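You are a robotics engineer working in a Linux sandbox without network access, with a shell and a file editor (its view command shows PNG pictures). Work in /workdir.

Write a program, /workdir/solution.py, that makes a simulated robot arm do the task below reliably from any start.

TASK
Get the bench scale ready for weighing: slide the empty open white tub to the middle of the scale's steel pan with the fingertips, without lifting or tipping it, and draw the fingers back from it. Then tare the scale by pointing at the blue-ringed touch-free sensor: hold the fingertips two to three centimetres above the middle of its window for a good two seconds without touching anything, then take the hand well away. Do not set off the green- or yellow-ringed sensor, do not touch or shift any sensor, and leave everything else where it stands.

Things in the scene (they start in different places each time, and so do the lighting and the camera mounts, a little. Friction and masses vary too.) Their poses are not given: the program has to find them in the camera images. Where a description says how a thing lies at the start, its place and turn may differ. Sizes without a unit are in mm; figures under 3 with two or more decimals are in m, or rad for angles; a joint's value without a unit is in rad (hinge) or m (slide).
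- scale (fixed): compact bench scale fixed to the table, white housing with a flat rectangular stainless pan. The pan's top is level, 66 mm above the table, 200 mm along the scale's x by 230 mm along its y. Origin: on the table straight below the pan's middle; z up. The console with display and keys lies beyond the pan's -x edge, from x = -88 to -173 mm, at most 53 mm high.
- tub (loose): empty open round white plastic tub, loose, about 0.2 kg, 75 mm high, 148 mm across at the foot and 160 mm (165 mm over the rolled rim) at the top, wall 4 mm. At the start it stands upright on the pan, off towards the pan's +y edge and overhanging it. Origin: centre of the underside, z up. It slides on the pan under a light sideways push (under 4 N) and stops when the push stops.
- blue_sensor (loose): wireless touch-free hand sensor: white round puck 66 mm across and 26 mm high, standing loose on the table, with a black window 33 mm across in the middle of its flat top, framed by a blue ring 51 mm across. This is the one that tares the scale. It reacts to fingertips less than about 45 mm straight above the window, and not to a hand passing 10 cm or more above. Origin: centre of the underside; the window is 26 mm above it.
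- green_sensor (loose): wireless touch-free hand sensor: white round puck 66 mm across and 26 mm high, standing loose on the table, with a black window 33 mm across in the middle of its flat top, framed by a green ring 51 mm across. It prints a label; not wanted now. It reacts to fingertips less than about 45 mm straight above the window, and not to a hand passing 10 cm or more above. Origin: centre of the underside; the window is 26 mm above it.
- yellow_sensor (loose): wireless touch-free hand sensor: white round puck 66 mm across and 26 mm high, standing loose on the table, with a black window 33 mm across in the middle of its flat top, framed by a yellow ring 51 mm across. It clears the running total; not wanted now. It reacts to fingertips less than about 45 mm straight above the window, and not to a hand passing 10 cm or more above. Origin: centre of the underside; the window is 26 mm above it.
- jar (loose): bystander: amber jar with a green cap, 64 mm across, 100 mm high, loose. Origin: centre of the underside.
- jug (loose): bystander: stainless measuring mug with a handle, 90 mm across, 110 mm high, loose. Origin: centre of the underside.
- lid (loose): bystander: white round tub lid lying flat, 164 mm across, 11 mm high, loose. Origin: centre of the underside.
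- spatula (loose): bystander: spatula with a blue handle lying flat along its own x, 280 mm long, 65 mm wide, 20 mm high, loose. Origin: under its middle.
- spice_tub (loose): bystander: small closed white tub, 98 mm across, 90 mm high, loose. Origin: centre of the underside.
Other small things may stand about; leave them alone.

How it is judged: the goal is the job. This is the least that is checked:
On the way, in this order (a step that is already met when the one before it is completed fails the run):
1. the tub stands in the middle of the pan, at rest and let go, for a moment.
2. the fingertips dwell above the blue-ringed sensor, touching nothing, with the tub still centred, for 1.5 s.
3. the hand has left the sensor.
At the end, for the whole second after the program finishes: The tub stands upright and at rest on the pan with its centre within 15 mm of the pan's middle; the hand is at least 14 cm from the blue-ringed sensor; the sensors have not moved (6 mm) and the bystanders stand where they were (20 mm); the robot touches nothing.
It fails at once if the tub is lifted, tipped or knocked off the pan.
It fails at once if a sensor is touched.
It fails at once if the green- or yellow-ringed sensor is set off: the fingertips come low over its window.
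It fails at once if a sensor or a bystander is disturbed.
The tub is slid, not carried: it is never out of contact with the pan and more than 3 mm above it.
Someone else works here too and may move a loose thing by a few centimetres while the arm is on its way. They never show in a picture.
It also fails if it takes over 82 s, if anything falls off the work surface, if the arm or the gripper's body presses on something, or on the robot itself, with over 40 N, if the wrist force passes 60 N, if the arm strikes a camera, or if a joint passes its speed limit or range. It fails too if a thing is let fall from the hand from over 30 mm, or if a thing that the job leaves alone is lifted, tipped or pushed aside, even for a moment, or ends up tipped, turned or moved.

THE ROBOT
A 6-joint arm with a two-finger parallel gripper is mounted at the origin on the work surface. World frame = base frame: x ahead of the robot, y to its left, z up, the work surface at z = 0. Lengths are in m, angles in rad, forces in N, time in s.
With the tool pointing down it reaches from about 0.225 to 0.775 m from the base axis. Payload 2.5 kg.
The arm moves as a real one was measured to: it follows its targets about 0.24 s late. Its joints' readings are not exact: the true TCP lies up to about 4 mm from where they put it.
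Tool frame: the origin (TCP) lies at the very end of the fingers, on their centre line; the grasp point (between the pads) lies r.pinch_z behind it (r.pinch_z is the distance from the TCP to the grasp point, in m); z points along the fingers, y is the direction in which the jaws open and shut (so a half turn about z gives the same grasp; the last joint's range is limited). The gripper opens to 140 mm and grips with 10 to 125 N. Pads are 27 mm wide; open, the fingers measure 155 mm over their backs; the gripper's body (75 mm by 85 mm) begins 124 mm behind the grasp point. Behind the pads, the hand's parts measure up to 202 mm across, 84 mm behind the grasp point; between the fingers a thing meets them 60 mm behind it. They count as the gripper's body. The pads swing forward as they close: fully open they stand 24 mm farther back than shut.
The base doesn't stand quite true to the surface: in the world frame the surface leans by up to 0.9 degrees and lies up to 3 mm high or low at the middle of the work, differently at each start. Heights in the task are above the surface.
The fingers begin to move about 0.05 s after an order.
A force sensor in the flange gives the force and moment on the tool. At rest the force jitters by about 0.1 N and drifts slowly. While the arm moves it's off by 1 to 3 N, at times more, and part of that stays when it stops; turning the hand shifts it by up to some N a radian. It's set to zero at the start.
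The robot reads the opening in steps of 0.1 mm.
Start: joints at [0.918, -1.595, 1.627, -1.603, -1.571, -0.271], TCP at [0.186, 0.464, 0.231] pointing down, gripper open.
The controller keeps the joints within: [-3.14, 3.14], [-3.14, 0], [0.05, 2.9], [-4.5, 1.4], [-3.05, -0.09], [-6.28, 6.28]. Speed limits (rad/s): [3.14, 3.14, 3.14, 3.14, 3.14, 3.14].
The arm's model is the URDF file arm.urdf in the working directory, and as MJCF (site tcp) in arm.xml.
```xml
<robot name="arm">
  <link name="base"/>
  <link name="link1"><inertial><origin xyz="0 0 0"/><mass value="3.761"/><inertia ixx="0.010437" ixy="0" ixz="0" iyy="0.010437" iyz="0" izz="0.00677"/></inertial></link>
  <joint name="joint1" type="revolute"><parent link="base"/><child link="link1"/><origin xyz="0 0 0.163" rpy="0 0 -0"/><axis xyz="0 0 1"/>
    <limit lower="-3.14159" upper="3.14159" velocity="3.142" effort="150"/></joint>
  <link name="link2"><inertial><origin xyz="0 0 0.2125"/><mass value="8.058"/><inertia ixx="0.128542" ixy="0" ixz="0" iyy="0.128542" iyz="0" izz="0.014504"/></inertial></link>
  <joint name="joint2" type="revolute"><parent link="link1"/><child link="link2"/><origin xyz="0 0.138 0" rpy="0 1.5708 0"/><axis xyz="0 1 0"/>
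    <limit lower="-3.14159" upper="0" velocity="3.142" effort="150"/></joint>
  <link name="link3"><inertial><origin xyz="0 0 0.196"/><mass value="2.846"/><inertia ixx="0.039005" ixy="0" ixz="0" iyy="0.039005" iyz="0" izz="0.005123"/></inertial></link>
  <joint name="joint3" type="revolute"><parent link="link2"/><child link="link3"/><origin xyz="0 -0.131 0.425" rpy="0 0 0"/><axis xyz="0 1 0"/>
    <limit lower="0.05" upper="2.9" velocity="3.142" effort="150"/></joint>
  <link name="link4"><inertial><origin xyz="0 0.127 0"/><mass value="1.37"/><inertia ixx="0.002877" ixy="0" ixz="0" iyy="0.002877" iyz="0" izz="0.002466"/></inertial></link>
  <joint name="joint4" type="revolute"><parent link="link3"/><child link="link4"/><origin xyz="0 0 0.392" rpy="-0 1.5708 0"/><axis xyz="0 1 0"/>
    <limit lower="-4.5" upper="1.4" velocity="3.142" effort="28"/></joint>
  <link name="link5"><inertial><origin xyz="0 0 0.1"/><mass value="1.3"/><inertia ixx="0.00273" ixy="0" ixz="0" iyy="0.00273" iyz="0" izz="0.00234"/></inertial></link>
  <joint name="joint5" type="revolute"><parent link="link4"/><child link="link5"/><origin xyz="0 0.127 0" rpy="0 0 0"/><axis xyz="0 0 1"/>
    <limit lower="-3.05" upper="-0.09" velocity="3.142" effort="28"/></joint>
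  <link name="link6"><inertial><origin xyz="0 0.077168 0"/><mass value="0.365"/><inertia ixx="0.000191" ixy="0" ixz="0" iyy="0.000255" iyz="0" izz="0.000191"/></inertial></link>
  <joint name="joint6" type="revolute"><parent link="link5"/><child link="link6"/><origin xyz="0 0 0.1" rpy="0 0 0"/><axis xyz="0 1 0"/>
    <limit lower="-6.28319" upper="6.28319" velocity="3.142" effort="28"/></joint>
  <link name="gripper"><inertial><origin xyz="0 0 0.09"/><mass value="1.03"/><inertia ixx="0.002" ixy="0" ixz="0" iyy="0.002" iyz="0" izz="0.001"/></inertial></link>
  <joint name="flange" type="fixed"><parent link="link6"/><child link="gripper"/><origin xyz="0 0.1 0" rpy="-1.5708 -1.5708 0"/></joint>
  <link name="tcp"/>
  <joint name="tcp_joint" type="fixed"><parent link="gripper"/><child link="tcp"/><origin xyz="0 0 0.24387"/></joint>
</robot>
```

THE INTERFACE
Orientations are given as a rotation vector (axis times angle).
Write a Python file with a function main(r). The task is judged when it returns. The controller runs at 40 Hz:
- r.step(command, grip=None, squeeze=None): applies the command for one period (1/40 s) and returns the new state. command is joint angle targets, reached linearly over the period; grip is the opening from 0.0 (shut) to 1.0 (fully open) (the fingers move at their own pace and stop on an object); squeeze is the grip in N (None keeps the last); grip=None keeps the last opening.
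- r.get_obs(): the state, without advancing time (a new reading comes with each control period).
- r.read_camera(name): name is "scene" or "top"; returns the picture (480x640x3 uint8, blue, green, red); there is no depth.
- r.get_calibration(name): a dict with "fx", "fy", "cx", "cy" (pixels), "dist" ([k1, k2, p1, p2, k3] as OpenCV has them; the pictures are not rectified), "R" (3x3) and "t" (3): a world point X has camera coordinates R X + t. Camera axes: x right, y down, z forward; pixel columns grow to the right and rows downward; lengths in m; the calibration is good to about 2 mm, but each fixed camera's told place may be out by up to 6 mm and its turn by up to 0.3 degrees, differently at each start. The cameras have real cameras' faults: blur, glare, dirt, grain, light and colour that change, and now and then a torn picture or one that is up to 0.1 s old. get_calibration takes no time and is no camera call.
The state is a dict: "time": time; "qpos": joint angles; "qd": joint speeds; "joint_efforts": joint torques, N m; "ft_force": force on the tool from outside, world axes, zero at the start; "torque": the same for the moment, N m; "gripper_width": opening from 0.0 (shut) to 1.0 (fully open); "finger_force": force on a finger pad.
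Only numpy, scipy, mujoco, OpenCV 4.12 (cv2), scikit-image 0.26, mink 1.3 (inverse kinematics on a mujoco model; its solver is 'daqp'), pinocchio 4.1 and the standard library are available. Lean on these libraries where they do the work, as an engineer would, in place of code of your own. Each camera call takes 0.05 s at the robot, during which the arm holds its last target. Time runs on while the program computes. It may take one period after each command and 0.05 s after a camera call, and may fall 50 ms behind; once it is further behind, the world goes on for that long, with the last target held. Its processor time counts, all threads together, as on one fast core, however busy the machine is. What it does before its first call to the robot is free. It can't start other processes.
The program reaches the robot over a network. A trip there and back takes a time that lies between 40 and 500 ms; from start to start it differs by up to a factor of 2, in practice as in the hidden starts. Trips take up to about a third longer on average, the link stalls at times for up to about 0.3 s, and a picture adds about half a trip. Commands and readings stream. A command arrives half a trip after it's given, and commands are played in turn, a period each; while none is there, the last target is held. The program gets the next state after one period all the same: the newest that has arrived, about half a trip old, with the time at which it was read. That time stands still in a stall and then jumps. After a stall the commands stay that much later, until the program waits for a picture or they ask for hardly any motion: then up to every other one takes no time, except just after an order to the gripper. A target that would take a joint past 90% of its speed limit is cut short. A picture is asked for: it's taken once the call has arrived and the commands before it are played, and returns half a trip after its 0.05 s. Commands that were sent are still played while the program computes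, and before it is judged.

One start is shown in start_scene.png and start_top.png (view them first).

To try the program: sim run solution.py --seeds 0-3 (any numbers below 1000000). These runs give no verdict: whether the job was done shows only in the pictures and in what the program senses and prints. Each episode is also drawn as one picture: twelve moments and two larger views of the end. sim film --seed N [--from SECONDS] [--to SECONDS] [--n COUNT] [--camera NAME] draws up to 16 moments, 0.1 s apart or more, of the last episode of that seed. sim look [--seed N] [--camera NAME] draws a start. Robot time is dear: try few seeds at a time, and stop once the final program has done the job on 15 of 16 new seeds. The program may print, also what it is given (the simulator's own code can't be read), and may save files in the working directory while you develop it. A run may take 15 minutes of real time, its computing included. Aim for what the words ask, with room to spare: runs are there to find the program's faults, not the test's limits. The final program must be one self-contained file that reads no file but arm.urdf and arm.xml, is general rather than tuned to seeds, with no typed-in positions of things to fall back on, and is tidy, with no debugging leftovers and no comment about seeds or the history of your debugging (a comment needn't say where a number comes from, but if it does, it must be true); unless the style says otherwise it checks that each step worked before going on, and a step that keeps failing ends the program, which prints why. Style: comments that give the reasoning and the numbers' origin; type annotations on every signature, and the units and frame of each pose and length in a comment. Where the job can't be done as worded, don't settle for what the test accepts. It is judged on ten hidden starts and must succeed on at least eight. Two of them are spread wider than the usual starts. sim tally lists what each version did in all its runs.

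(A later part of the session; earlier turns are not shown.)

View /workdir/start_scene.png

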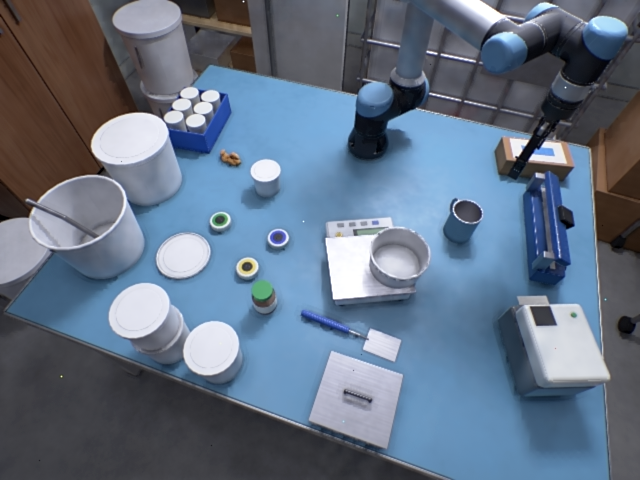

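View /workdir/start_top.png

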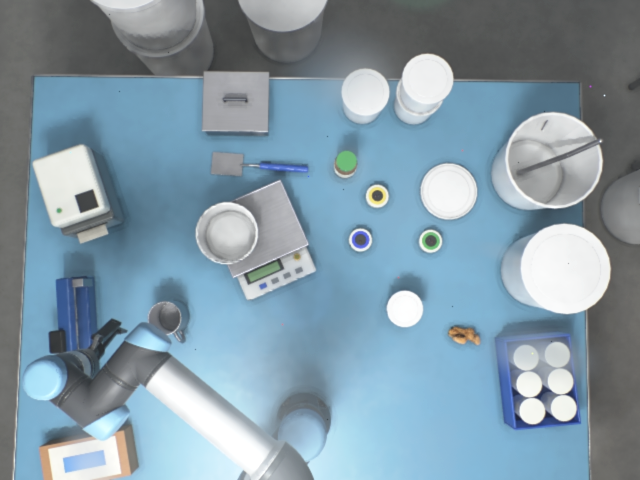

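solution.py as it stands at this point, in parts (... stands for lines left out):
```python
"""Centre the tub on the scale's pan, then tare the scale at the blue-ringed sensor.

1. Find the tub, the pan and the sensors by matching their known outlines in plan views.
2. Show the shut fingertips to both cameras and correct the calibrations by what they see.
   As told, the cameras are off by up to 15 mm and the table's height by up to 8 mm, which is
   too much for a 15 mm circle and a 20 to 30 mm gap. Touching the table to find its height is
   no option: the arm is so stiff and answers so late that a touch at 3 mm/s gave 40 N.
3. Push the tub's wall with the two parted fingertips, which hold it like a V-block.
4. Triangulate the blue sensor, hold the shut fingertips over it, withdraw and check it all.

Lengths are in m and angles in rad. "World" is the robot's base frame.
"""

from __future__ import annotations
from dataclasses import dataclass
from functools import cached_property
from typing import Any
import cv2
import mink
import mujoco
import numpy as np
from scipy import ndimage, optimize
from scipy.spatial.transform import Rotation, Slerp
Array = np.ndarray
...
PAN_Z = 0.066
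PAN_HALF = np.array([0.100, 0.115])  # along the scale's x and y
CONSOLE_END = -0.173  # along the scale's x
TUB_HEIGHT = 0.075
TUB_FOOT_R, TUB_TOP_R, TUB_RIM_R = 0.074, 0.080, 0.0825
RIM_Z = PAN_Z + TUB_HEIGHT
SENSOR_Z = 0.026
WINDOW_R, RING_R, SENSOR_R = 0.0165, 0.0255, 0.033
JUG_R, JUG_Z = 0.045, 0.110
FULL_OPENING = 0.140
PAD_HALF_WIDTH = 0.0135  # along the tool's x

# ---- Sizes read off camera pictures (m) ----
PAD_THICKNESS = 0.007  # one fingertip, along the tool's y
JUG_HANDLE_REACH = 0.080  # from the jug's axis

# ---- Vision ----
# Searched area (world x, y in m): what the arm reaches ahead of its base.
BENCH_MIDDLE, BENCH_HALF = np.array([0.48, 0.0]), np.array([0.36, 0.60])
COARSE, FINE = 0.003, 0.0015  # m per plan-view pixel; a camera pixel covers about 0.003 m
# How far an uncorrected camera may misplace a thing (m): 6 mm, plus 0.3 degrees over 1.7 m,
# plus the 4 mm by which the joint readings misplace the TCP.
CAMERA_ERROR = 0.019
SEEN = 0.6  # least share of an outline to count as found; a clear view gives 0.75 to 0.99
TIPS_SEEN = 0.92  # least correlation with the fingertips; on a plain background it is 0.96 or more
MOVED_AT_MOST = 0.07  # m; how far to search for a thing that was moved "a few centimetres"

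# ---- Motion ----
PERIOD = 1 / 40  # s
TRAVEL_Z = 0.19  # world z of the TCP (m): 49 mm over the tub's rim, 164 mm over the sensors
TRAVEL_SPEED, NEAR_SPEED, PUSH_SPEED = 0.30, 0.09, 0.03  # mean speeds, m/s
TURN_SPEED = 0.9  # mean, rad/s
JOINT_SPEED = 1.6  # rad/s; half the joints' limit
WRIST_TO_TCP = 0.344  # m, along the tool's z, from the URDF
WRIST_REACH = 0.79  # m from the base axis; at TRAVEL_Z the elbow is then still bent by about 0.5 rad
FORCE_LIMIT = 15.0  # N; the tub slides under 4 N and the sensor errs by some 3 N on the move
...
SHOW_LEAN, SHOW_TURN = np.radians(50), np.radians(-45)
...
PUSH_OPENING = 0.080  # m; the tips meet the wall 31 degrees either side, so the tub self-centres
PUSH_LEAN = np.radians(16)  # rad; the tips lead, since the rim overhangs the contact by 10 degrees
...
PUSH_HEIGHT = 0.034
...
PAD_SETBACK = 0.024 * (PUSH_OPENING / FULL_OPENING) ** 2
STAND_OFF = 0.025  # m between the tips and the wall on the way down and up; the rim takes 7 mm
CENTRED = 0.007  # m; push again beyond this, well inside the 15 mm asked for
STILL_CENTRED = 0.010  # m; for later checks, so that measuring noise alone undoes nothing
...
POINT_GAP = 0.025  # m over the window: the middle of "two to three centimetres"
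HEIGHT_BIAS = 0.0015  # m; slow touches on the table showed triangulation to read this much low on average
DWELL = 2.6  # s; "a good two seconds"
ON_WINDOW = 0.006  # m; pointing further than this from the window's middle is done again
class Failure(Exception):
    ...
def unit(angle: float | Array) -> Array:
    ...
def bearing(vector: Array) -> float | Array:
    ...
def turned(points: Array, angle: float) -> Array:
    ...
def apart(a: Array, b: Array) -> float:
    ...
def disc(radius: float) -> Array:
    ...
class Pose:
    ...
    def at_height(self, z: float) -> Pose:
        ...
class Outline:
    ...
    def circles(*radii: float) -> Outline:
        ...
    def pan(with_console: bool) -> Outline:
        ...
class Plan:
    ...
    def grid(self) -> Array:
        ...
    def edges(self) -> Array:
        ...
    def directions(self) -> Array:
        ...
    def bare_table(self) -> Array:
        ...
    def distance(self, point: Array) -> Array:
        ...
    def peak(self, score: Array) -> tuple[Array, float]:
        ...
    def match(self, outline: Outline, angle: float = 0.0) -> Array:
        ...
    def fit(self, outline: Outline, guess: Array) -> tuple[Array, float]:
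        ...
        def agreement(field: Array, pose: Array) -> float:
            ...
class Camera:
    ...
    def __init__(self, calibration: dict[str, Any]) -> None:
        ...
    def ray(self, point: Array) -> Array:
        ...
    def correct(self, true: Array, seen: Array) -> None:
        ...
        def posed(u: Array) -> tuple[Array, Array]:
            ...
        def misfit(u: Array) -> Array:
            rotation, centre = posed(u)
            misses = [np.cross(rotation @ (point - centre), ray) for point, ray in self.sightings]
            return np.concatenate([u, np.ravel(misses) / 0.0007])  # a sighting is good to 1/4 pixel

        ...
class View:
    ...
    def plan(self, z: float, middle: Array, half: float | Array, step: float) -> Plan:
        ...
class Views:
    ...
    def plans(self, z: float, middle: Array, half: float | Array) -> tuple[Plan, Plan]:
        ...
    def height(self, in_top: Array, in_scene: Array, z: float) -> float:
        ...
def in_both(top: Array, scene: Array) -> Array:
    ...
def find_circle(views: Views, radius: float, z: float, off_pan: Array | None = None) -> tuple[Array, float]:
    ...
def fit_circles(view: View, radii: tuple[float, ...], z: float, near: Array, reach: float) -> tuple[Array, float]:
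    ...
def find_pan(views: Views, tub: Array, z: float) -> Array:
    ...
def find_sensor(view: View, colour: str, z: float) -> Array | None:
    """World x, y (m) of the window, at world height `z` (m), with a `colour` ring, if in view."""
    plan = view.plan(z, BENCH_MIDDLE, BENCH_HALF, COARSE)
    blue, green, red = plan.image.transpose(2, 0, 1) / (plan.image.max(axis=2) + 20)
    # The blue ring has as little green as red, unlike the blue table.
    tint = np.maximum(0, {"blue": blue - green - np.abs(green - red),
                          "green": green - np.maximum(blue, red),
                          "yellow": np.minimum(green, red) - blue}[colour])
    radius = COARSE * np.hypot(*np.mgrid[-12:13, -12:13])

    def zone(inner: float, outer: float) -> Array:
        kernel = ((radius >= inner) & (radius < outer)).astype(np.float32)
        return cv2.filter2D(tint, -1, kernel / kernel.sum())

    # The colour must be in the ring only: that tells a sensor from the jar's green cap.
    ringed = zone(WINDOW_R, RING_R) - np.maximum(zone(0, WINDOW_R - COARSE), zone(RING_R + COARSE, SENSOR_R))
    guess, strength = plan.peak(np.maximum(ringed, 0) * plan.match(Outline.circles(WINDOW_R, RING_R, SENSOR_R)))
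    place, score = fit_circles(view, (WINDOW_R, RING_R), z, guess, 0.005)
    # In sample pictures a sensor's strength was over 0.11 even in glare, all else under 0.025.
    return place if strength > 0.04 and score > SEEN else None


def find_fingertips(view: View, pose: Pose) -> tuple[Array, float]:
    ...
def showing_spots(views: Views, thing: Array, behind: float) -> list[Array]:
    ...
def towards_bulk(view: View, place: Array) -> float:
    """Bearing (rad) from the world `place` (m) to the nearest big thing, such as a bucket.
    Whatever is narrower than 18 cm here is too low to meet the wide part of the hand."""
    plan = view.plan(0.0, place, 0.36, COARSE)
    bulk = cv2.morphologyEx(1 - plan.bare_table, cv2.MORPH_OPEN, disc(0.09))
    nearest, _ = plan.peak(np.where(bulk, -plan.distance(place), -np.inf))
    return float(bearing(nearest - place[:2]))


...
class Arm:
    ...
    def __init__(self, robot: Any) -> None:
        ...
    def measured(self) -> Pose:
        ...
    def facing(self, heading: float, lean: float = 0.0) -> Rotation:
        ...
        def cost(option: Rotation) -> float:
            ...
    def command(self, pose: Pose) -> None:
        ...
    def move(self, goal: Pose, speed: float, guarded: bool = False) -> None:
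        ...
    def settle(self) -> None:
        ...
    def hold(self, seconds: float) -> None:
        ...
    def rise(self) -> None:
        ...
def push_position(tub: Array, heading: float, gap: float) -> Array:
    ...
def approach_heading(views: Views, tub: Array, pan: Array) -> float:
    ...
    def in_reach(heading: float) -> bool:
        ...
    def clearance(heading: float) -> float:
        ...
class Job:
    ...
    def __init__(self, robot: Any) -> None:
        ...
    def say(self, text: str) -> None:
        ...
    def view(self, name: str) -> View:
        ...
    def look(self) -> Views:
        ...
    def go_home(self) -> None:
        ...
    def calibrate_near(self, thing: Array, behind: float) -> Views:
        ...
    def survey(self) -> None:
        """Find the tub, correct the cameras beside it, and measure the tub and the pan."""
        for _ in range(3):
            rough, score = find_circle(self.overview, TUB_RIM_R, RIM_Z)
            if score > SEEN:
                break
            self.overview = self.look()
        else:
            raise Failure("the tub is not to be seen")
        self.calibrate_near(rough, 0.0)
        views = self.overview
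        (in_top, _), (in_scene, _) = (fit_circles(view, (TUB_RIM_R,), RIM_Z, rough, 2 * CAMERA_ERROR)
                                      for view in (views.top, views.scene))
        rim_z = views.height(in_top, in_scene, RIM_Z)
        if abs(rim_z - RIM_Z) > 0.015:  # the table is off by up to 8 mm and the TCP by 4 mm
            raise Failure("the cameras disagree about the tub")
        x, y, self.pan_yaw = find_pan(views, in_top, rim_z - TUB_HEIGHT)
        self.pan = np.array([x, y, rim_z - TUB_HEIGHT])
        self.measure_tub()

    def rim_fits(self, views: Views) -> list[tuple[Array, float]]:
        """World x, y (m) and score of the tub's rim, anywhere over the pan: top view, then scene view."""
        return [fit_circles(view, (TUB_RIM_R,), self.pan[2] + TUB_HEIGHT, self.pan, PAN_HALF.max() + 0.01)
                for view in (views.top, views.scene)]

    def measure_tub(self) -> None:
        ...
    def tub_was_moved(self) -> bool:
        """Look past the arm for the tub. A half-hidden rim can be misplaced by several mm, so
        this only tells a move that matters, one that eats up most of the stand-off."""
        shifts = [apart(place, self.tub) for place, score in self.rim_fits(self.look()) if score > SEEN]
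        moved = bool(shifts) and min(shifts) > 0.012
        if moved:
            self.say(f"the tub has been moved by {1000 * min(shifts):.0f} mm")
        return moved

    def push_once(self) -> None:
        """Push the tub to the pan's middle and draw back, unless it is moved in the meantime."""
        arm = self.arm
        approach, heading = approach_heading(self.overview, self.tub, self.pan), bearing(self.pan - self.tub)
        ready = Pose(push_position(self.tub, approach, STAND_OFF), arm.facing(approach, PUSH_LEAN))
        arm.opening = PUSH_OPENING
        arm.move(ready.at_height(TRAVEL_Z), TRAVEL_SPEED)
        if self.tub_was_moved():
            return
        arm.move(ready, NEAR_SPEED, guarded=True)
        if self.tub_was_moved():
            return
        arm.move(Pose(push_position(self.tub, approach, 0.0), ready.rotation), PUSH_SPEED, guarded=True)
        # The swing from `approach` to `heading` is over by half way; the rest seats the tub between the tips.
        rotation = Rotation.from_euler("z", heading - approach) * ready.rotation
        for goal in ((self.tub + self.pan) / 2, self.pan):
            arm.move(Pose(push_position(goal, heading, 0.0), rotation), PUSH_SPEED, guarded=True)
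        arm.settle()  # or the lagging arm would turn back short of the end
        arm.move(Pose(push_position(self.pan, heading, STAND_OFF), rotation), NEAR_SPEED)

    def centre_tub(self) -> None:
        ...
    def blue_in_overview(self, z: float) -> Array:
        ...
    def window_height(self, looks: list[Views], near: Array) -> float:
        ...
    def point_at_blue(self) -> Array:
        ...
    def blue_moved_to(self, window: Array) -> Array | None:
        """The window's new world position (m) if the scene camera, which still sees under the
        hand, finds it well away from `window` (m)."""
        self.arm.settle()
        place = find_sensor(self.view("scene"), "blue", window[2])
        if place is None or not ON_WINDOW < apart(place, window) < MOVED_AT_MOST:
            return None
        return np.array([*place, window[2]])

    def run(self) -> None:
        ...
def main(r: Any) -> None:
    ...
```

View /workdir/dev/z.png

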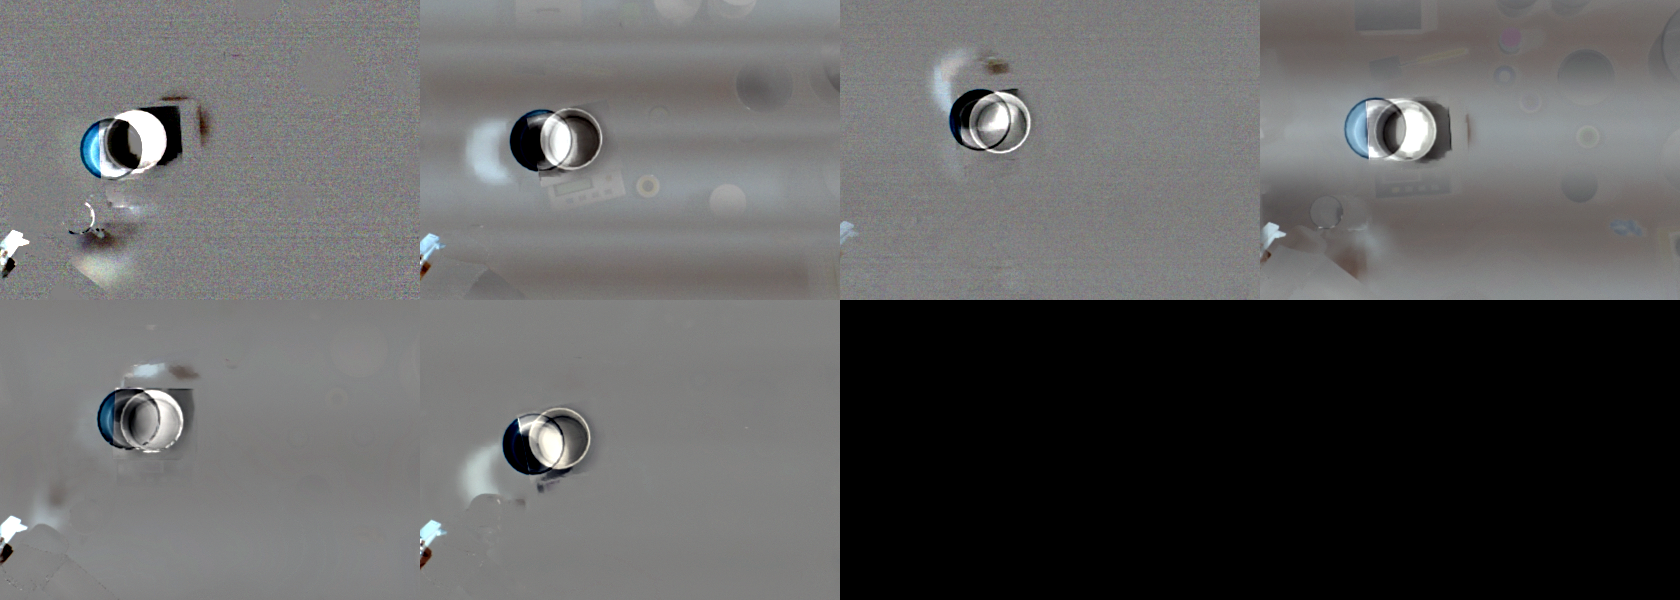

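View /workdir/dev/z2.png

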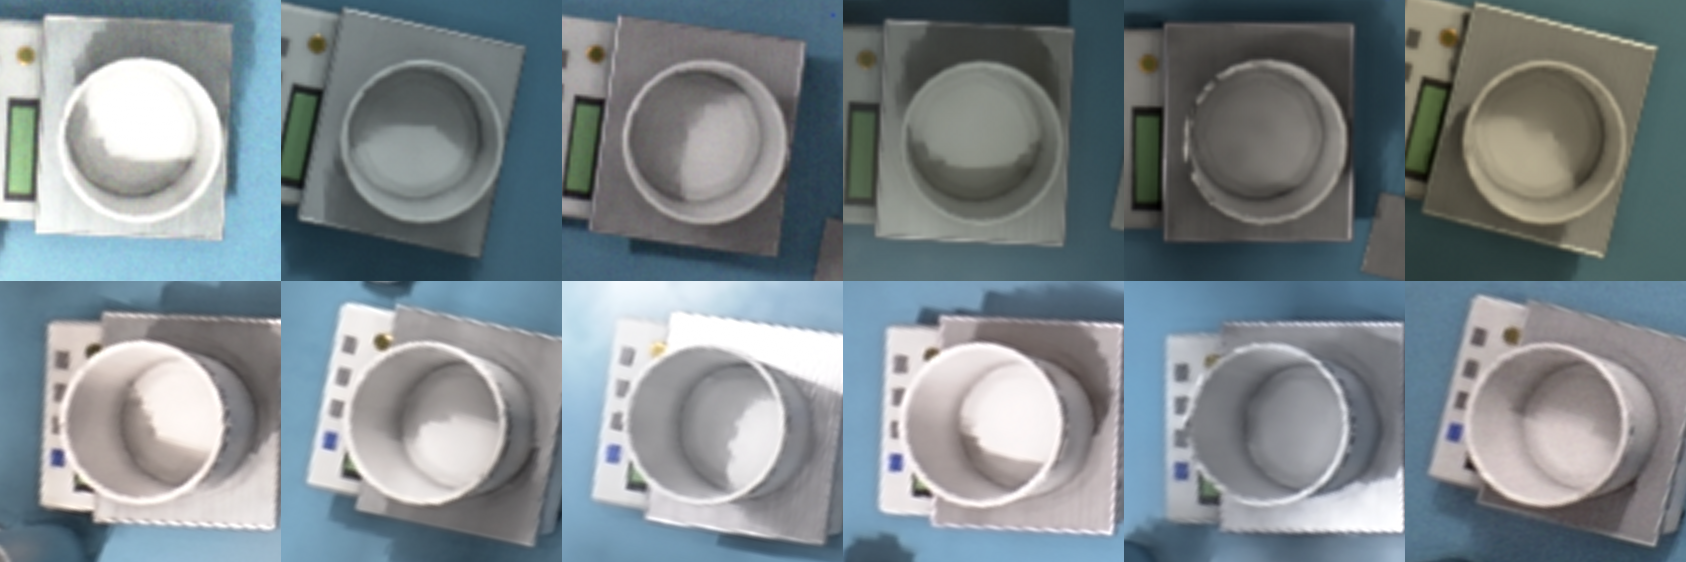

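```bash
cd /workdir; cat > dev/t8.py <<'E'
import sys,pickle,glob; sys.path.insert(0,'.')
from solution import *
np.set_printoptions(precision=1,suppress=True,sign=' ',floatmode='fixed')
L=pickle.load(open('dev/r9.pkl','rb'));I=[]
for n in('top','scene'):
    x=[l for l in L if l[0]==n]
    for l in (x[0],x[-1]):
        v=View(l[2].astype('f'),Camera(x[-1][3]));p,s=fit_circles(v,(.044,),.107,np.array([.315,.34]),.03);print(n,p*1e3,s);I.append(v.plan(.107,np.array([.315,.34]),.1,.0005).image.astype('u1'))
cv2.imwrite('dev/z.png',np.hstack(I))
for radii in [(.0825,),(.0825,.076),(.0825,.075),(.083,.0755)]:
  E=[];S=[]
  for s in (9,30,31,32,33,34):
    L=pickle.load(open(f'dev/r{s}.pkl','rb'));tops=[l for l in L if l[0]=='top'];sc=[l for l in L if l[0]=='scene']
    for k in (0,-1):
      V=Views(*[View(x[k][2].astype('f'),Camera(x[-1][3])) for x in(tops,sc)]);t,_=find_circle(V,TUB_RIM_R,RIM_Z)
      a,b=[fit_circles(v,radii,RIM_Z,t,.12) for v in(V.top,V.scene)]
      if k==0:d0=b[0]-a[0]
      else:E.append(np.linalg.norm(b[0]-a[0]-d0)*1e3)
      S.append((a[1],b[1]))
  print(radii,np.array(E),(np.array(S).T*100).astype(int).tolist())
E
python dev/t8.py
```

View /workdir/dev/z.png

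```text
top [ 305.1  338.3] 0.8077404031738094
top [ 304.6  338.7] 0.8551644310148178
scene [ 306.6  341.0] 0.7853367802150254
scene [ 306.3  341.7] 0.8341407334460861
(0.0825,) [  0.0   1.1  10.0   0.3   0.5   0.3] [[95, 93, 94, 97, 98, 98, 91, 74, 91, 87, 95, 98], [97, 91, 89, 85, 74, 65, 94, 87, 81, 70, 90, 92]]
(0.0825, 0.076) [ 0.1  1.7  5.2  4.3  0.1  0.5] [[80, 80, 87, 87, 93, 92, 88, 82, 82, 77, 88, 87], [87, 84, 84, 83, 77, 74, 86, 83, 80, 79, 85, 86]]
(0.0825, 0.075) [ 0.2  0.8  0.6  0.4  0.1  0.4] [[79, 79, 89, 91, 94, 94, 87, 79, 85, 81, 92, 89], [88, 85, 86, 84, 77, 72, 86, 83, 81, 80, 87, 88]]
(0.083, 0.0755) [ 0.2  1.0  0.4  0.6  0.3  0.5] [[78, 78, 87, 89, 94, 93, 88, 78, 84, 80, 90, 88], [87, 83, 84, 82, 76, 69, 85, 81, 81, 78, 86, 87]]
```

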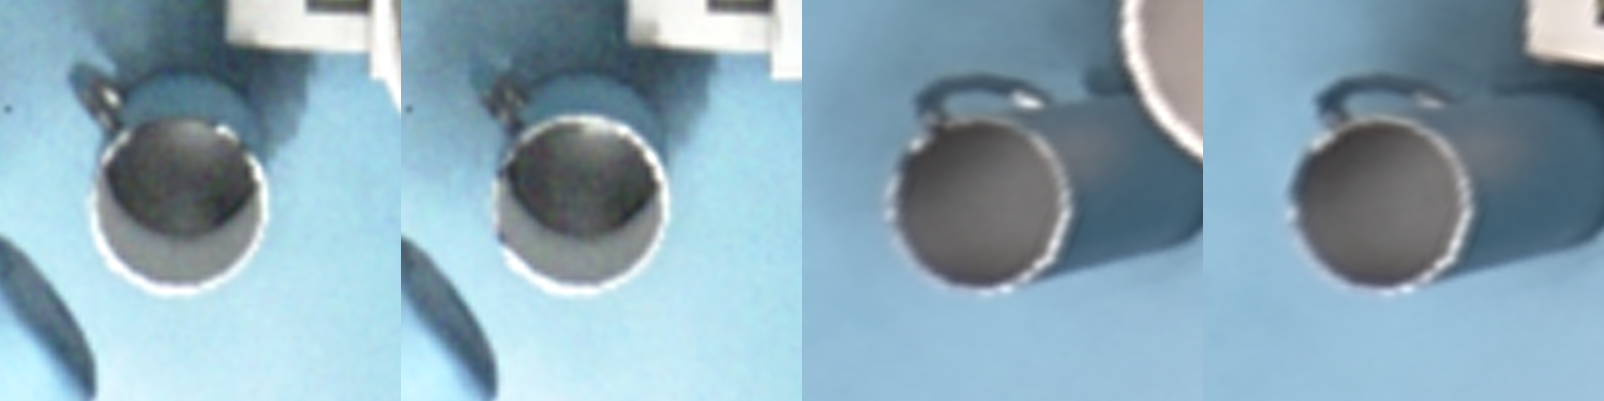

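```bash
cd /workdir; python - <<'E'
s=open('solution.py').read()
s=s.replace("(TUB_RIM_R,)","RIM_EDGES")
s=s.replace("JUG_HANDLE_REACH = 0.080","RIM_EDGES = (TUB_RIM_R, 0.075)  # radii of both edges of the rolled rim; one alone can lock onto the other\nJUG_HANDLE_REACH = 0.080")
s=s.replace("a clear view gives 0.75 to 0.99","a clear view gives 0.7 to 0.99")
open('solution.py','w').write(s)
E
cat > dev/injA.py <<'E'
_s=Job.survey
def sv(self):
    _s(self); self.tub=self.tub+[.02,.02,0]
Job.survey=sv
_b=Job.blue_moved_to; N=[0]
_fs=find_sensor
_wh=Job.window_height
def wh(self,l,n):
    z=_wh(self,l,n); N[0]+=1; return z
Job.window_height=wh
def find_sensor(view,colour,z):
    p=_fs(view,colour,z)
    if N[0]==1: N[0]=2; return p+[.02,.02]
    return p
E
cat > dev/injB.py <<'E'
_s=Job.survey
def sv(self):
    _s(self); self.true=self.pan.copy(); self.pan=self.pan+OFF
Job.survey=sv
_g=Job.go_home
def gh(self):
    if self.true is not None: self.pan,self.true=self.true,None
    _g(self)
Job.go_home=gh
E
cat solution.py dev/injA.py > dev/iA.py
(cat solution.py dev/injB.py; echo 'OFF=np.array([.018,.003,0]); Job.blue_moved_to=lambda s,w:None'; sed -n '5,$p' dev/injA.py) > dev/iB.py
(cat solution.py dev/injB.py; echo 'OFF=np.array([-.004,-.014,0])') > dev/iC.py
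sim run dev/iA.py --seeds 35; sim run dev/iB.py --seeds 31; sim run dev/iC.py --seeds 37
```

```text
seed 35: ran (51.27 s, 1.39 s of it while the program computed)
  peaks (forces smoothed over 0.04 s; joint_speed as a share of its limit): {'wrist_N': 1.36, 'joint_speed': 0.5}
  printed:
      4.1 s  scene camera: fingertips 7.6 mm off, correlation 0.99
      4.1 s  top camera: fingertips 3.2 mm off, correlation 0.95
      4.1 s  tub 55.1 mm from the pan's middle [0.518 0.136 0.066]
      8.5 s  the tub has been moved by 28 mm
     12.0 s  tub 55.1 mm from the pan's middle [0.518 0.136 0.066]
     27.3 s  tub 3.0 mm from the pan's middle [0.518 0.137 0.066]
     32.6 s  scene camera: fingertips 2.5 mm off, correlation 0.99
     32.6 s  top camera: fingertips 3.6 mm off, correlation 0.99
     32.6 s  blue window at [ 0.5668 -0.4049  0.0249]
     36.2 s  blue window at [ 0.5472 -0.4236  0.0249]
     48.1 s  tub 3.1 mm from the pan's middle [0.518 0.138 0.066]
     48.1 s  the blue window is now 1.4 mm from the place aimed at
     48.1 s  done: the tub is centred and the fingertips were held over the tare sensor
seed 35 drawn, picture: /workdir/pics/film_50_35.png
1 run
seed 31: ran (69.08 s, 1.53 s of it while the program computed)
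  peaks (forces smoothed over 0.04 s; joint_speed as a share of its limit): {'wrist_N': 1.78, 'joint_speed': 0.51}
  printed:
      4.0 s  scene camera: fingertips 4.7 mm off, correlation 0.99
      4.0 s  top camera: fingertips 11.0 mm off, correlation 0.98
      4.0 s  tub 50.1 mm from the pan's middle [0.551 0.108 0.068]
     19.1 s  tub 16.9 mm from the pan's middle [0.551 0.107 0.068]
     34.1 s  tub 1.5 mm from the pan's middle [0.551 0.107 0.068]
     38.4 s  scene camera: fingertips 1.1 mm off, correlation 1.00
     38.4 s  top camera: fingertips 1.6 mm off, correlation 0.99
     38.4 s  blue window at [ 0.4514 -0.1753  0.0249]
     50.0 s  tub 1.5 mm from the pan's middle [0.552 0.107 0.068]
     50.0 s  the blue window is now 28.3 mm from the place aimed at
     54.6 s  scene camera: fingertips 0.0 mm off, correlation 1.00
     54.6 s  top camera: fingertips 0.5 mm off, correlation 0.99
     54.6 s  blue window at [ 0.4315 -0.1952  0.0253]
     66.2 s  tub 1.5 mm from the pan's middle [0.552 0.107 0.068]
     66.2 s  the blue window is now 0.1 mm from the place aimed at
     66.2 s  done: the tub is centred and the fingertips were held over the tare sensor
seed 31 drawn, picture: /workdir/pics/film_51_31.png
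1 run
seed 37: ran (54.98 s, 1.28 s of it while the program computed)
  peaks (forces smoothed over 0.04 s; joint_speed as a share of its limit): {'wrist_N': 1.41, 'joint_speed': 0.49}
  printed:
      4.0 s  scene camera: fingertips 9.0 mm off, correlation 0.99
      4.0 s  top camera: fingertips 4.7 mm off, correlation 0.99
      4.0 s  tub 65.6 mm from the pan's middle [0.541 0.157 0.061]
     20.2 s  tub 11.9 mm from the pan's middle [0.541 0.156 0.061]
     34.4 s  tub 1.9 mm from the pan's middle [0.541 0.157 0.061]
     38.9 s  scene camera: fingertips 3.5 mm off, correlation 0.99
     38.9 s  top camera: fingertips 1.6 mm off, correlation 0.99
     38.9 s  blue window at [ 0.6169 -0.1578  0.028 ]
     51.9 s  tub 1.8 mm from the pan's middle [0.541 0.156 0.061]
     51.9 s  the blue window is now 0.0 mm from the place aimed at
     51.9 s  done: the tub is centred and the fingertips were held over the tare sensor
seed 37 drawn, picture: /workdir/pics/film_52_37.png
1 run
```

```bash
cd /workdir; python - <<'E'
s=open('solution.py').read()
def rep(a,b):
    global s
    assert s.count(a)==1,a
    s=s.replace(a,b)
rep('''        if self.tub_was_moved():
            return
        arm.move(Pose(push_position(self.tub, approach, 0.0)''','''        if self.tub_was_moved():
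            # The rim may now overhang the tips; drawn back along the fingers, they cannot hook it.
            arm.move(Pose(ready.position - ready.rotation.apply([0, 0, 0.06]), ready.rotation), NEAR_SPEED)
            return
        arm.move(Pose(push_position(self.tub, approach, 0.0)''')
rep("not ON_WINDOW < apart(place, window) < MOVED_AT_MOST","not MOVED_AT_LEAST < apart(place, window) < MOVED_AT_MOST")
rep("min(shifts) > 0.012","min(shifts) > MOVED_AT_LEAST")
rep('''MOVED_AT_MOST = 0.07  # m; how far to search for a thing that was moved "a few centimetres"
''','''# What counts as moved by "a few centimetres" (m). A slanted or half-hidden view errs by less.
MOVED_AT_LEAST, MOVED_AT_MOST = 0.012, 0.07
''')
rep('''        """Look past the arm for the tub. A half-hidden rim can be misplaced by several mm, so
        this only tells a move that matters, one that eats up most of the stand-off."""
''','''        """Look past the arm: is the tub seen, but not where it was? A half-hidden rim can be
        misplaced by several mm, so the place found here is not kept."""
''')
rep("In sample pictures a sensor's","In sample top pictures a sensor's")
rep("it is 0.96 or more","it is about 0.95 or more")
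rep("Whatever is narrower than 18 cm here is too low to meet the wide part of the hand.","The loose things, all narrower than 18 cm, are too low to meet the wide part of the hand.")
rep("# a sighting is good to 1/4 pixel","# trusted to 0.7 mm, 1/4 pixel")
rep("a touch at 3 mm/s gave 40 N","a touch at 3 mm/s can give 40 N")
rep('''BENCH_MIDDLE, BENCH_HALF = np.array([0.48, 0.0]), np.array([0.36, 0.60])''','''BENCH_MIDDLE, BENCH_HALF = np.array([0.48, 0.0]), np.array([0.36, 0.66])''')
open('solution.py','w').write(s)
E
awk 'length>120' solution.py; sed -n '/^class Job/,$p' solution.py; sed -n 28,90p solution.py
```

```bash
cd /workdir; sim run solution.py --seeds 100-107 | grep -v drawn
```

```text
class Job:
    """The steps of the task, and what has been measured so far."""

    def __init__(self, robot: Any) -> None:
        self.robot = robot
        self.arm = Arm(robot)
        self.home = self.arm.target  # from here the arm hides nothing of the work
        self.cameras = {name: Camera(robot.get_calibration(name)) for name in ("top", "scene")}
        self.overview = Views(self.view("top"), self.view("scene"))  # the newest pictures from home
        # World positions (m): the centre of the tub's underside, and the middle of the pan's top.
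        self.tub, self.pan = np.zeros(3), np.zeros(3)
        self.pan_yaw = 0.0  # rad from world x to the scale's x

    def say(self, text: str) -> None:
        """Print a line of progress with the robot's time."""
        print(f"{self.arm.state['time']:5.1f} s  {text}")

    def view(self, name: str) -> View:
        """Camera `name`'s picture: the median of three drops a torn one and some of the grain."""
        a, b, c = (self.robot.read_camera(name) for _ in range(3))
        return View(np.clip(c, np.minimum(a, b), np.maximum(a, b)).astype(np.float32), self.cameras[name])

    def look(self) -> Views:
        """Come to rest and take both cameras' pictures."""
        self.arm.settle()
        return Views(self.view("top"), self.view("scene"))

    def go_home(self) -> None:
        """Withdraw to the starting place and take a new overview."""
        self.arm.rise()
        self.arm.move(Pose(self.home.position, self.arm.facing(bearing(self.home.position))), TRAVEL_SPEED)
        self.overview = self.look()

    def calibrate_near(self, thing: Array, behind: float) -> Views:
        """Show the fingertips at least `behind` (m) short of the world place `thing` (m) and
        correct both cameras. Returns the last pictures, in which `thing` is not hidden."""
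        self.arm.opening = 0.0
        waiting = {"top", "scene"}
        for spot in showing_spots(self.overview, thing, behind):
            rotation = self.arm.facing(bearing(spot) + SHOW_TURN, SHOW_LEAN)
            self.arm.move(Pose(np.array([*spot, TRAVEL_Z]), rotation), TRAVEL_SPEED)
            views = self.look()
            for name in sorted(waiting):
                view = getattr(views, name)
                seen, score = find_fingertips(view, self.arm.target)
                shift = apart(seen, self.arm.target.position)
                self.say(f"{name} camera: fingertips {1000 * shift:.1f} mm off, correlation {score:.2f}")
                # Once corrected anywhere, a camera is good to a few mm all over the bench.
                if score > TIPS_SEEN and shift < (0.010 if view.camera.sightings else CAMERA_ERROR + 0.003):
                    view.camera.correct(self.arm.target.position, seen)
                    waiting.remove(name)
            if not waiting:
                return views
        if any(not self.cameras[name].sightings for name in waiting):
            raise Failure(f"the fingertips cannot be made out by: {', '.join(sorted(waiting))}")
        self.say("keeping the earlier correction")
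        return self.look()

    def survey(self) -> None:
        """Find the tub, correct the cameras beside it, and measure the tub and the pan."""
        for _ in range(3):
            rough, score = find_circle(self.overview, TUB_RIM_R, RIM_Z)
            if score > SEEN:
                break
            self.overview = self.look()
        else:
            raise Failure("the tub is not to be seen")
        self.calibrate_near(rough, 0.0)
        views = self.overview
        (in_top, _), (in_scene, _) = (fit_circles(view, RIM_EDGES, RIM_Z, rough, 2 * CAMERA_ERROR)
                                      for view in (views.top, views.scene))
        rim_z = views.height(in_top, in_scene, RIM_Z)
        if abs(rim_z - RIM_Z) > 0.015:  # the table is off by up to 8 mm and the TCP by 4 mm
            raise Failure("the cameras disagree about the tub")
        x, y, self.pan_yaw = find_pan(views, in_top, rim_z - TUB_HEIGHT)
        self.pan = np.array([x, y, rim_z - TUB_HEIGHT])
        self.measure_tub()

    def rim_fits(self, views: Views) -> list[tuple[Array, float]]:
        """World x, y (m) and score of the tub's rim, anywhere over the pan: top view, then scene view."""
        return [fit_circles(view, RIM_EDGES, self.pan[2] + TUB_HEIGHT, self.pan, PAN_HALF.max() + 0.01)
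                for view in (views.top, views.scene)]

    def measure_tub(self) -> None:
        """Measure the tub and the pan in the same overview, so that the camera's errors cancel."""
        for _ in range(3):
            top, scene = self.rim_fits(self.overview)
            # From the side, the wall's and the housing's edges run close to the rim's and the pan's,
            # so the scene view only stands in when glare has wiped the rim out of the top one.
            tub, tub_score = top if top[1] > SEEN else scene
            plan = self.overview.top.plan(self.pan[2], self.pan, 0.18, FINE)
            pan, pan_score = plan.fit(Outline.pan(with_console=False), np.array([*self.pan[:2], self.pan_yaw]))
            if tub_score > SEEN and pan_score > 0.45:  # the tub hides up to a quarter of the pan's outline
                self.tub = np.array([*tub, self.pan[2]])
                self.pan, self.pan_yaw = np.array([*pan[:2], self.pan[2]]), pan[2]
                self.say(f"tub {1000 * apart(self.tub, self.pan):.1f} mm from the pan's middle {self.pan.round(3)}")
                return
            self.go_home()
        raise Failure("the tub and the pan cannot both be made out")

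    def tub_was_moved(self) -> bool:
        """Look past the arm: is the tub seen, but not where it was? A half-hidden rim can be
        misplaced by several mm, so the place found here is not kept."""
        shifts = [apart(place, self.tub) for place, score in self.rim_fits(self.look()) if score > SEEN]
        moved = bool(shifts) and min(shifts) > MOVED_AT_LEAST
        if moved:
            self.say(f"the tub has been moved by {1000 * min(shifts):.0f} mm")
        return moved

    def push_once(self) -> None:
        """Push the tub to the pan's middle and draw back, unless it is moved in the meantime."""
        arm = self.arm
        approach, heading = approach_heading(self.overview, self.tub, self.pan), bearing(self.pan - self.tub)
        ready = Pose(push_position(self.tub, approach, STAND_OFF), arm.facing(approach, PUSH_LEAN))
        arm.opening = PUSH_OPENING
        arm.move(ready.at_height(TRAVEL_Z), TRAVEL_SPEED)
        if self.tub_was_moved():
            return
        arm.move(ready, NEAR_SPEED, guarded=True)
        if self.tub_was_moved():
            # The rim may now overhang the tips; drawn back along the fingers, they cannot hook it.
            arm.move(Pose(ready.position - ready.rotation.apply([0, 0, 0.06]), ready.rotation), NEAR_SPEED)
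            return
        arm.move(Pose(push_position(self.tub, approach, 0.0), ready.rotation), PUSH_SPEED, guarded=True)
        # The swing from `approach` to `heading` is over by half way; the rest seats the tub between the tips.
        rotation = Rotation.from_euler("z", heading - approach) * ready.rotation
        for goal in ((self.tub + self.pan) / 2, self.pan):
            arm.move(Pose(push_position(goal, heading, 0.0), rotation), PUSH_SPEED, guarded=True)
        arm.settle()  # or the lagging arm would turn back short of the end
        arm.move(Pose(push_position(self.pan, heading, STAND_OFF), rotation), NEAR_SPEED)

    def centre_tub(self) -> None:
        """Push until a clear view shows the tub in the middle of the pan."""
        for _ in range(3):
            self.push_once()
            self.go_home()
            self.measure_tub()
            if apart(self.tub, self.pan) < CENTRED:
                return
        if apart(self.tub, self.pan) > STILL_CENTRED:
            raise Failure("the tub does not come to the middle of the pan")

    def blue_in_overview(self, z: float) -> Array:
        """World x, y (m) of the blue sensor's window, at world height `z` (m), seen from home."""
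        for _ in range(2):
            place = find_sensor(self.overview.top, "blue", z)
            if place is not None:
                return place
            self.go_home()
        raise Failure("the blue-ringed sensor is not to be seen")

    def window_height(self, looks: list[Views], near: Array) -> float:
        """World height (m) of the sensors' windows around the world place `near` (m).

        Every sensor that both cameras make out has a say, since glare can wipe one out. The table
        leans, so the further ones count less: 0.1 m off, the lean matches the noise of 1 mm.
        """
        heights, weights = [], []
        for views in looks:
            for colour in ("blue", "green", "yellow"):
                in_top = find_sensor(views.top, colour, SENSOR_Z)
                if in_top is None:
                    continue
                in_scene, score = fit_circles(views.scene, (WINDOW_R, RING_R), SENSOR_Z, in_top, 0.015)
                if score > 0.85:  # half-hidden rings would bias the height
                    heights.append(views.height(in_top, in_scene, SENSOR_Z))
                    weights.append(1 / (0.1**2 + apart(in_top, near) ** 2))
        # The pan's height, measured the same way, stands in if no sensor can.
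        heights.append(self.pan[2] - PAN_Z + SENSOR_Z)
        weights.append(0.3 / (0.1**2 + apart(self.pan, near) ** 2))
        return float(np.average(heights, weights=weights)) + HEIGHT_BIAS

    def point_at_blue(self) -> Array:
        """Hold the fingertips over the blue sensor; returns the window's world position (m) aimed at."""
        arm = self.arm
        rough = self.blue_in_overview(SENSOR_Z)
        views = self.calibrate_near(rough, 0.07)
        z = self.window_height([self.overview, views], rough)
        place = find_sensor(views.top, "blue", z)
        window = np.array([*(self.blue_in_overview(z) if place is None else place), z])
        # The shut hand is much wider across its jaws, so its thin side faces the nearest bucket.
        rotation = arm.facing(towards_bulk(self.overview.top, window))
        for _ in range(3):
            self.say(f"blue window at {window.round(4)}")
            pointing = Pose(window + [0, 0, POINT_GAP], rotation)
            arm.move(pointing.at_height(TRAVEL_Z), TRAVEL_SPEED)
            if (moved := self.blue_moved_to(window)) is None:
                arm.move(pointing, NEAR_SPEED, guarded=True)
                arm.settle()
                arm.hold(DWELL)
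                arm.rise()
                return window
            window = moved
        raise Failure("the blue-ringed sensor does not stay in one place")

    def blue_moved_to(self, window: Array) -> Array | None:
        """The window's new world position (m) if the scene camera, which still sees under the
        hand, finds it well away from `window` (m)."""
        self.arm.settle()
        place = find_sensor(self.view("scene"), "blue", window[2])
        if place is None or not MOVED_AT_LEAST < apart(place, window) < MOVED_AT_MOST:
            return None
        return np.array([*place, window[2]])

    def run(self) -> None:
        """Do the job, and do again what someone else has undone in the meantime."""
        self.survey()
        self.centre_tub()
        for _ in range(3):
            window = self.point_at_blue()
            self.go_home()
            self.measure_tub()
            off_window = apart(self.blue_in_overview(window[2]), window)
            self.say(f"the blue window is now {1000 * off_window:.1f} mm from the place aimed at")
            if apart(self.tub, self.pan) > STILL_CENTRED:
                self.centre_tub()
            elif off_window <= ON_WINDOW:
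                return
        raise Failure("the tub or the sensor keeps ending up out of place")


def main(r: Any) -> None:
    """Run the job on the robot `r`; if a step cannot be done, say why and lift the hand clear."""
    cv2.setNumThreads(1)  # all threads' time is charged, so more of them gain nothing
    job = Job(r)
    try:
        job.run()
        job.say("done: the tub is centred and the fingertips were held over the tare sensor")
    except Failure as failure:
        job.say(f"stopped: {failure}")
        job.arm.rise()

# ---- Sizes from the task sheet (m; a Z is a height above the table) ----
PAN_Z = 0.066
PAN_HALF = np.array([0.100, 0.115])  # along the scale's x and y
CONSOLE_END = -0.173  # along the scale's x
TUB_HEIGHT = 0.075
TUB_FOOT_R, TUB_TOP_R, TUB_RIM_R = 0.074, 0.080, 0.0825
RIM_Z = PAN_Z + TUB_HEIGHT
SENSOR_Z = 0.026
WINDOW_R, RING_R, SENSOR_R = 0.0165, 0.0255, 0.033
JUG_R, JUG_Z = 0.045, 0.110
FULL_OPENING = 0.140
PAD_HALF_WIDTH = 0.0135  # along the tool's x

# ---- Sizes read off camera pictures (m) ----
PAD_THICKNESS = 0.007  # one fingertip, along the tool's y
RIM_EDGES = (TUB_RIM_R, 0.075)  # radii of both edges of the rolled rim; one alone can lock onto the other
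JUG_HANDLE_REACH = 0.080  # from the jug's axis

# ---- Vision ----
# Searched area (world x, y in m): what the arm reaches ahead of its base.
BENCH_MIDDLE, BENCH_HALF = np.array([0.48, 0.0]), np.array([0.36, 0.66])
COARSE, FINE = 0.003, 0.0015  # m per plan-view pixel; a camera pixel covers about 0.003 m
# How far an uncorrected camera may misplace a thing (m): 6 mm, plus 0.3 degrees over 1.7 m,
# plus the 4 mm by which the joint readings misplace the TCP.
CAMERA_ERROR = 0.019
SEEN = 0.6  # least share of an outline to count as found; a clear view gives 0.7 to 0.99
TIPS_SEEN = 0.92  # least correlation with the fingertips; on a plain background it is about 0.95 or more
# What counts as moved by "a few centimetres" (m). A slanted or half-hidden view errs by less.
MOVED_AT_LEAST, MOVED_AT_MOST = 0.012, 0.07

# ---- Motion ----
PERIOD = 1 / 40  # s
TRAVEL_Z = 0.19  # world z of the TCP (m): 49 mm over the tub's rim, 164 mm over the sensors
TRAVEL_SPEED, NEAR_SPEED, PUSH_SPEED = 0.30, 0.09, 0.03  # mean speeds, m/s
TURN_SPEED = 0.9  # mean, rad/s
JOINT_SPEED = 1.6  # rad/s; half the joints' limit
WRIST_TO_TCP = 0.344  # m, along the tool's z, from the URDF
WRIST_REACH = 0.79  # m from the base axis; at TRAVEL_Z the elbow is then still bent by about 0.5 rad
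FORCE_LIMIT = 15.0  # N; the tub slides under 4 N and the sensor errs by some 3 N on the move
# Leaning this far and turned this far from the outward direction (rad), the arm leaves the
# fingertips, and the table ahead of them, in view of both cameras.
SHOW_LEAN, SHOW_TURN = np.radians(50), np.radians(-45)

# ---- The push ----
PUSH_OPENING = 0.080  # m; the tips meet the wall 31 degrees either side, so the tub self-centres
PUSH_LEAN = np.radians(16)  # rad; the tips lead, since the rim overhangs the contact by 10 degrees
# Height of the contact over the pan (m). Tipping from here would take a friction above 2.
PUSH_HEIGHT = 0.034
# How far the pads stand back from the TCP at PUSH_OPENING (m): they swing on an arc, so
# roughly 24 mm times the square of the share of the full opening.
PAD_SETBACK = 0.024 * (PUSH_OPENING / FULL_OPENING) ** 2
STAND_OFF = 0.025  # m between the tips and the wall on the way down and up; the rim takes 7 mm
CENTRED = 0.007  # m; push again beyond this, well inside the 15 mm asked for
STILL_CENTRED = 0.010  # m; for later checks, so that measuring noise alone undoes nothing

# ---- The tare ----
POINT_GAP = 0.025  # m over the window: the middle of "two to three centimetres"
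HEIGHT_BIAS = 0.0015  # m; slow touches on the table showed triangulation to read this much low on average
DWELL = 2.6  # s; "a good two seconds"
ON_WINDOW = 0.006  # m; pointing further than this from the window's middle is done again
```

```text
seed 100: ran (42.15 s, 1.31 s of it while the program computed)
  peaks (forces smoothed over 0.04 s; joint_speed as a share of its limit): {'wrist_N': 1.19, 'joint_speed': 0.51}
  printed:
      4.0 s  scene camera: fingertips 2.5 mm off, correlation 0.99
      4.0 s  top camera: fingertips 12.0 mm off, correlation 0.99
      4.0 s  tub 73.1 mm from the pan's middle [0.55  0.155 0.065]
     20.9 s  tub 1.1 mm from the pan's middle [0.55  0.154 0.065]
     25.3 s  scene camera: fingertips 4.6 mm off, correlation 0.99
     25.3 s  top camera: fingertips 2.5 mm off, correlation 0.99
     25.3 s  blue window at [ 0.361  -0.2561  0.0289]
     39.1 s  tub 1.0 mm from the pan's middle [0.552 0.154 0.065]
     39.1 s  the blue window is now 0.2 mm from the place aimed at
     39.1 s  done: the tub is centred and the fingertips were held over the tare sensor
seed 101: ran (38.74 s, 1.2 s of it while the program computed)
  peaks (forces smoothed over 0.04 s; joint_speed as a share of its limit): {'wrist_N': 1.19, 'joint_speed': 0.5}
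  printed:
      3.6 s  scene camera: fingertips 4.6 mm off, correlation 0.99
      3.6 s  top camera: fingertips 4.0 mm off, correlation 0.98
      3.6 s  tub 77.9 mm from the pan's middle [0.554 0.131 0.061]
     18.6 s  tub 2.6 mm from the pan's middle [0.554 0.13  0.061]
     22.7 s  scene camera: fingertips 0.5 mm off, correlation 0.99
     22.7 s  top camera: fingertips 1.5 mm off, correlation 0.99
     22.7 s  blue window at [ 0.4911 -0.2776  0.0254]
     36.1 s  tub 2.6 mm from the pan's middle [0.555 0.13  0.061]
     36.1 s  the blue window is now 0.0 mm from the place aimed at
     36.1 s  done: the tub is centred and the fingertips were held over the tare sensor
seed 102: ran (37.23 s, 1.2 s of it while the program computed)
  peaks (forces smoothed over 0.04 s; joint_speed as a share of its limit): {'wrist_N': 1.27, 'joint_speed': 0.47}
  printed:
      3.4 s  scene camera: fingertips 1.4 mm off, correlation 0.98
      3.4 s  top camera: fingertips 8.3 mm off, correlation 0.99
      3.4 s  tub 63.4 mm from the pan's middle [0.509 0.148 0.068]
     17.8 s  tub 0.9 mm from the pan's middle [0.509 0.147 0.068]
     22.3 s  scene camera: fingertips 0.5 mm off, correlation 0.99
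     22.3 s  top camera: fingertips 0.5 mm off, correlation 0.99
     22.3 s  blue window at [ 0.489  -0.3531  0.0223]
     34.8 s  tub 0.8 mm from the pan's middle [0.509 0.147 0.068]
     34.8 s  the blue window is now 0.0 mm from the place aimed at
     34.8 s  done: the tub is centred and the fingertips were held over the tare sensor
seed 103: ran (36.73 s, 1.4 s of it while the program computed)
  peaks (forces smoothed over 0.04 s; joint_speed as a share of its limit): {'wrist_N': 1.26, 'joint_speed': 0.44}
  printed:
      3.3 s  scene camera: fingertips 8.9 mm off, correlation 1.00
      3.3 s  top camera: fingertips 10.6 mm off, correlation 0.99
      3.3 s  tub 56.8 mm from the pan's middle [0.516 0.121 0.062]
     17.3 s  tub 1.8 mm from the pan's middle [0.516 0.121 0.062]
     21.7 s  scene camera: fingertips 2.5 mm off, correlation 0.99
     21.7 s  top camera: fingertips 3.5 mm off, correlation 0.99
     21.7 s  blue window at [ 0.5216 -0.3698  0.0237]
     34.3 s  tub 2.0 mm from the pan's middle [0.518 0.12  0.062]
     34.3 s  the blue window is now 0.1 mm from the place aimed at
     34.3 s  done: the tub is centred and the fingertips were held over the tare sensor
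seed 104: ran (38.24 s, 1.34 s of it while the program computed)
  peaks (forces smoothed over 0.04 s; joint_speed as a share of its limit): {'wrist_N': 1.72, 'joint_speed': 0.49}
  printed:
      3.7 s  scene camera: fingertips 4.7 mm off, correlation 0.99
      3.7 s  top camera: fingertips 4.5 mm off, correlation 0.97
      3.7 s  tub 71.2 mm from the pan's middle [0.548 0.158 0.065]
     18.7 s  tub 1.1 mm from the pan's middle [0.548 0.157 0.065]
     23.0 s  scene camera: fingertips 2.5 mm off, correlation 0.99
     23.0 s  top camera: fingertips 3.2 mm off, correlation 0.99
     23.0 s  blue window at [ 0.4729 -0.224   0.0257]
     35.6 s  tub 1.1 mm from the pan's middle [0.549 0.156 0.065]
     35.6 s  the blue window is now 0.0 mm from the place aimed at
     35.6 s  done: the tub is centred and the fingertips were held over the tare sensor
seed 105: ran (38.91 s, 1.19 s of it while the program computed)
  peaks (forces smoothed over 0.04 s; joint_speed as a share of its limit): {'wrist_N': 1.75, 'joint_speed': 0.5}
  printed:
      3.8 s  scene camera: fingertips 7.6 mm off, correlation 0.98
      3.8 s  top camera: fingertips 14.0 mm off, correlation 0.99
      3.8 s  tub 55.0 mm from the pan's middle [0.537 0.183 0.068]
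     18.9 s  tub 2.3 mm from the pan's middle [0.537 0.182 0.068]
     23.2 s  scene camera: fingertips 3.2 mm off, correlation 0.96
     23.2 s  top camera: fingertips 3.6 mm off, correlation 0.99
     23.2 s  blue window at [ 0.5205 -0.1475  0.0267]
     36.0 s  tub 2.3 mm from the pan's middle [0.538 0.181 0.068]
     36.0 s  the blue window is now 0.0 mm from the place aimed at
     36.0 s  done: the tub is centred and the fingertips were held over the tare sensor
seed 106: ran (38.26 s, 1.27 s of it while the program computed)
  peaks (forces smoothed over 0.04 s; joint_speed as a share of its limit): {'wrist_N': 1.67, 'joint_speed': 0.5}
  printed:
      3.9 s  scene camera: fingertips 4.5 mm off, correlation 0.99
      3.9 s  top camera: fingertips 6.8 mm off, correlation 0.99
      3.9 s  tub 59.6 mm from the pan's middle [0.558 0.106 0.067]
     18.7 s  tub 2.6 mm from the pan's middle [0.558 0.106 0.067]
     22.8 s  scene camera: fingertips 0.7 mm off, correlation 0.98
     22.8 s  top camera: fingertips 2.8 mm off, correlation 0.99
     22.8 s  blue window at [ 0.5335 -0.2573  0.0234]
     35.6 s  tub 2.6 mm from the pan's middle [0.559 0.105 0.067]
     35.6 s  the blue window is now 0.1 mm from the place aimed at
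     35.6 s  done: the tub is centred and the fingertips were held over the tare sensor
seed 107: ran (38.59 s, 1.32 s of it while the program computed)
  peaks (forces smoothed over 0.04 s; joint_speed as a share of its limit): {'wrist_N': 1.22, 'joint_speed': 0.5}
  printed:
      4.0 s  scene camera: fingertips 10.1 mm off, correlation 0.99
      4.0 s  top camera: fingertips 11.9 mm off, correlation 0.97
      4.0 s  tub 51.9 mm from the pan's middle [0.536 0.14  0.063]
     18.8 s  tub 2.3 mm from the pan's middle [0.536 0.14  0.063]
     23.1 s  scene camera: fingertips 2.1 mm off, correlation 1.00
     23.1 s  top camera: fingertips 2.9 mm off, correlation 0.99
     23.1 s  blue window at [ 0.4903 -0.1334  0.026 ]
     35.7 s  tub 2.2 mm from the pan's middle [0.537 0.139 0.063]
     35.7 s  the blue window is now 0.0 mm from the place aimed at
     35.7 s  done: the tub is centred and the fingertips were held over the tare sensor
8 run
```

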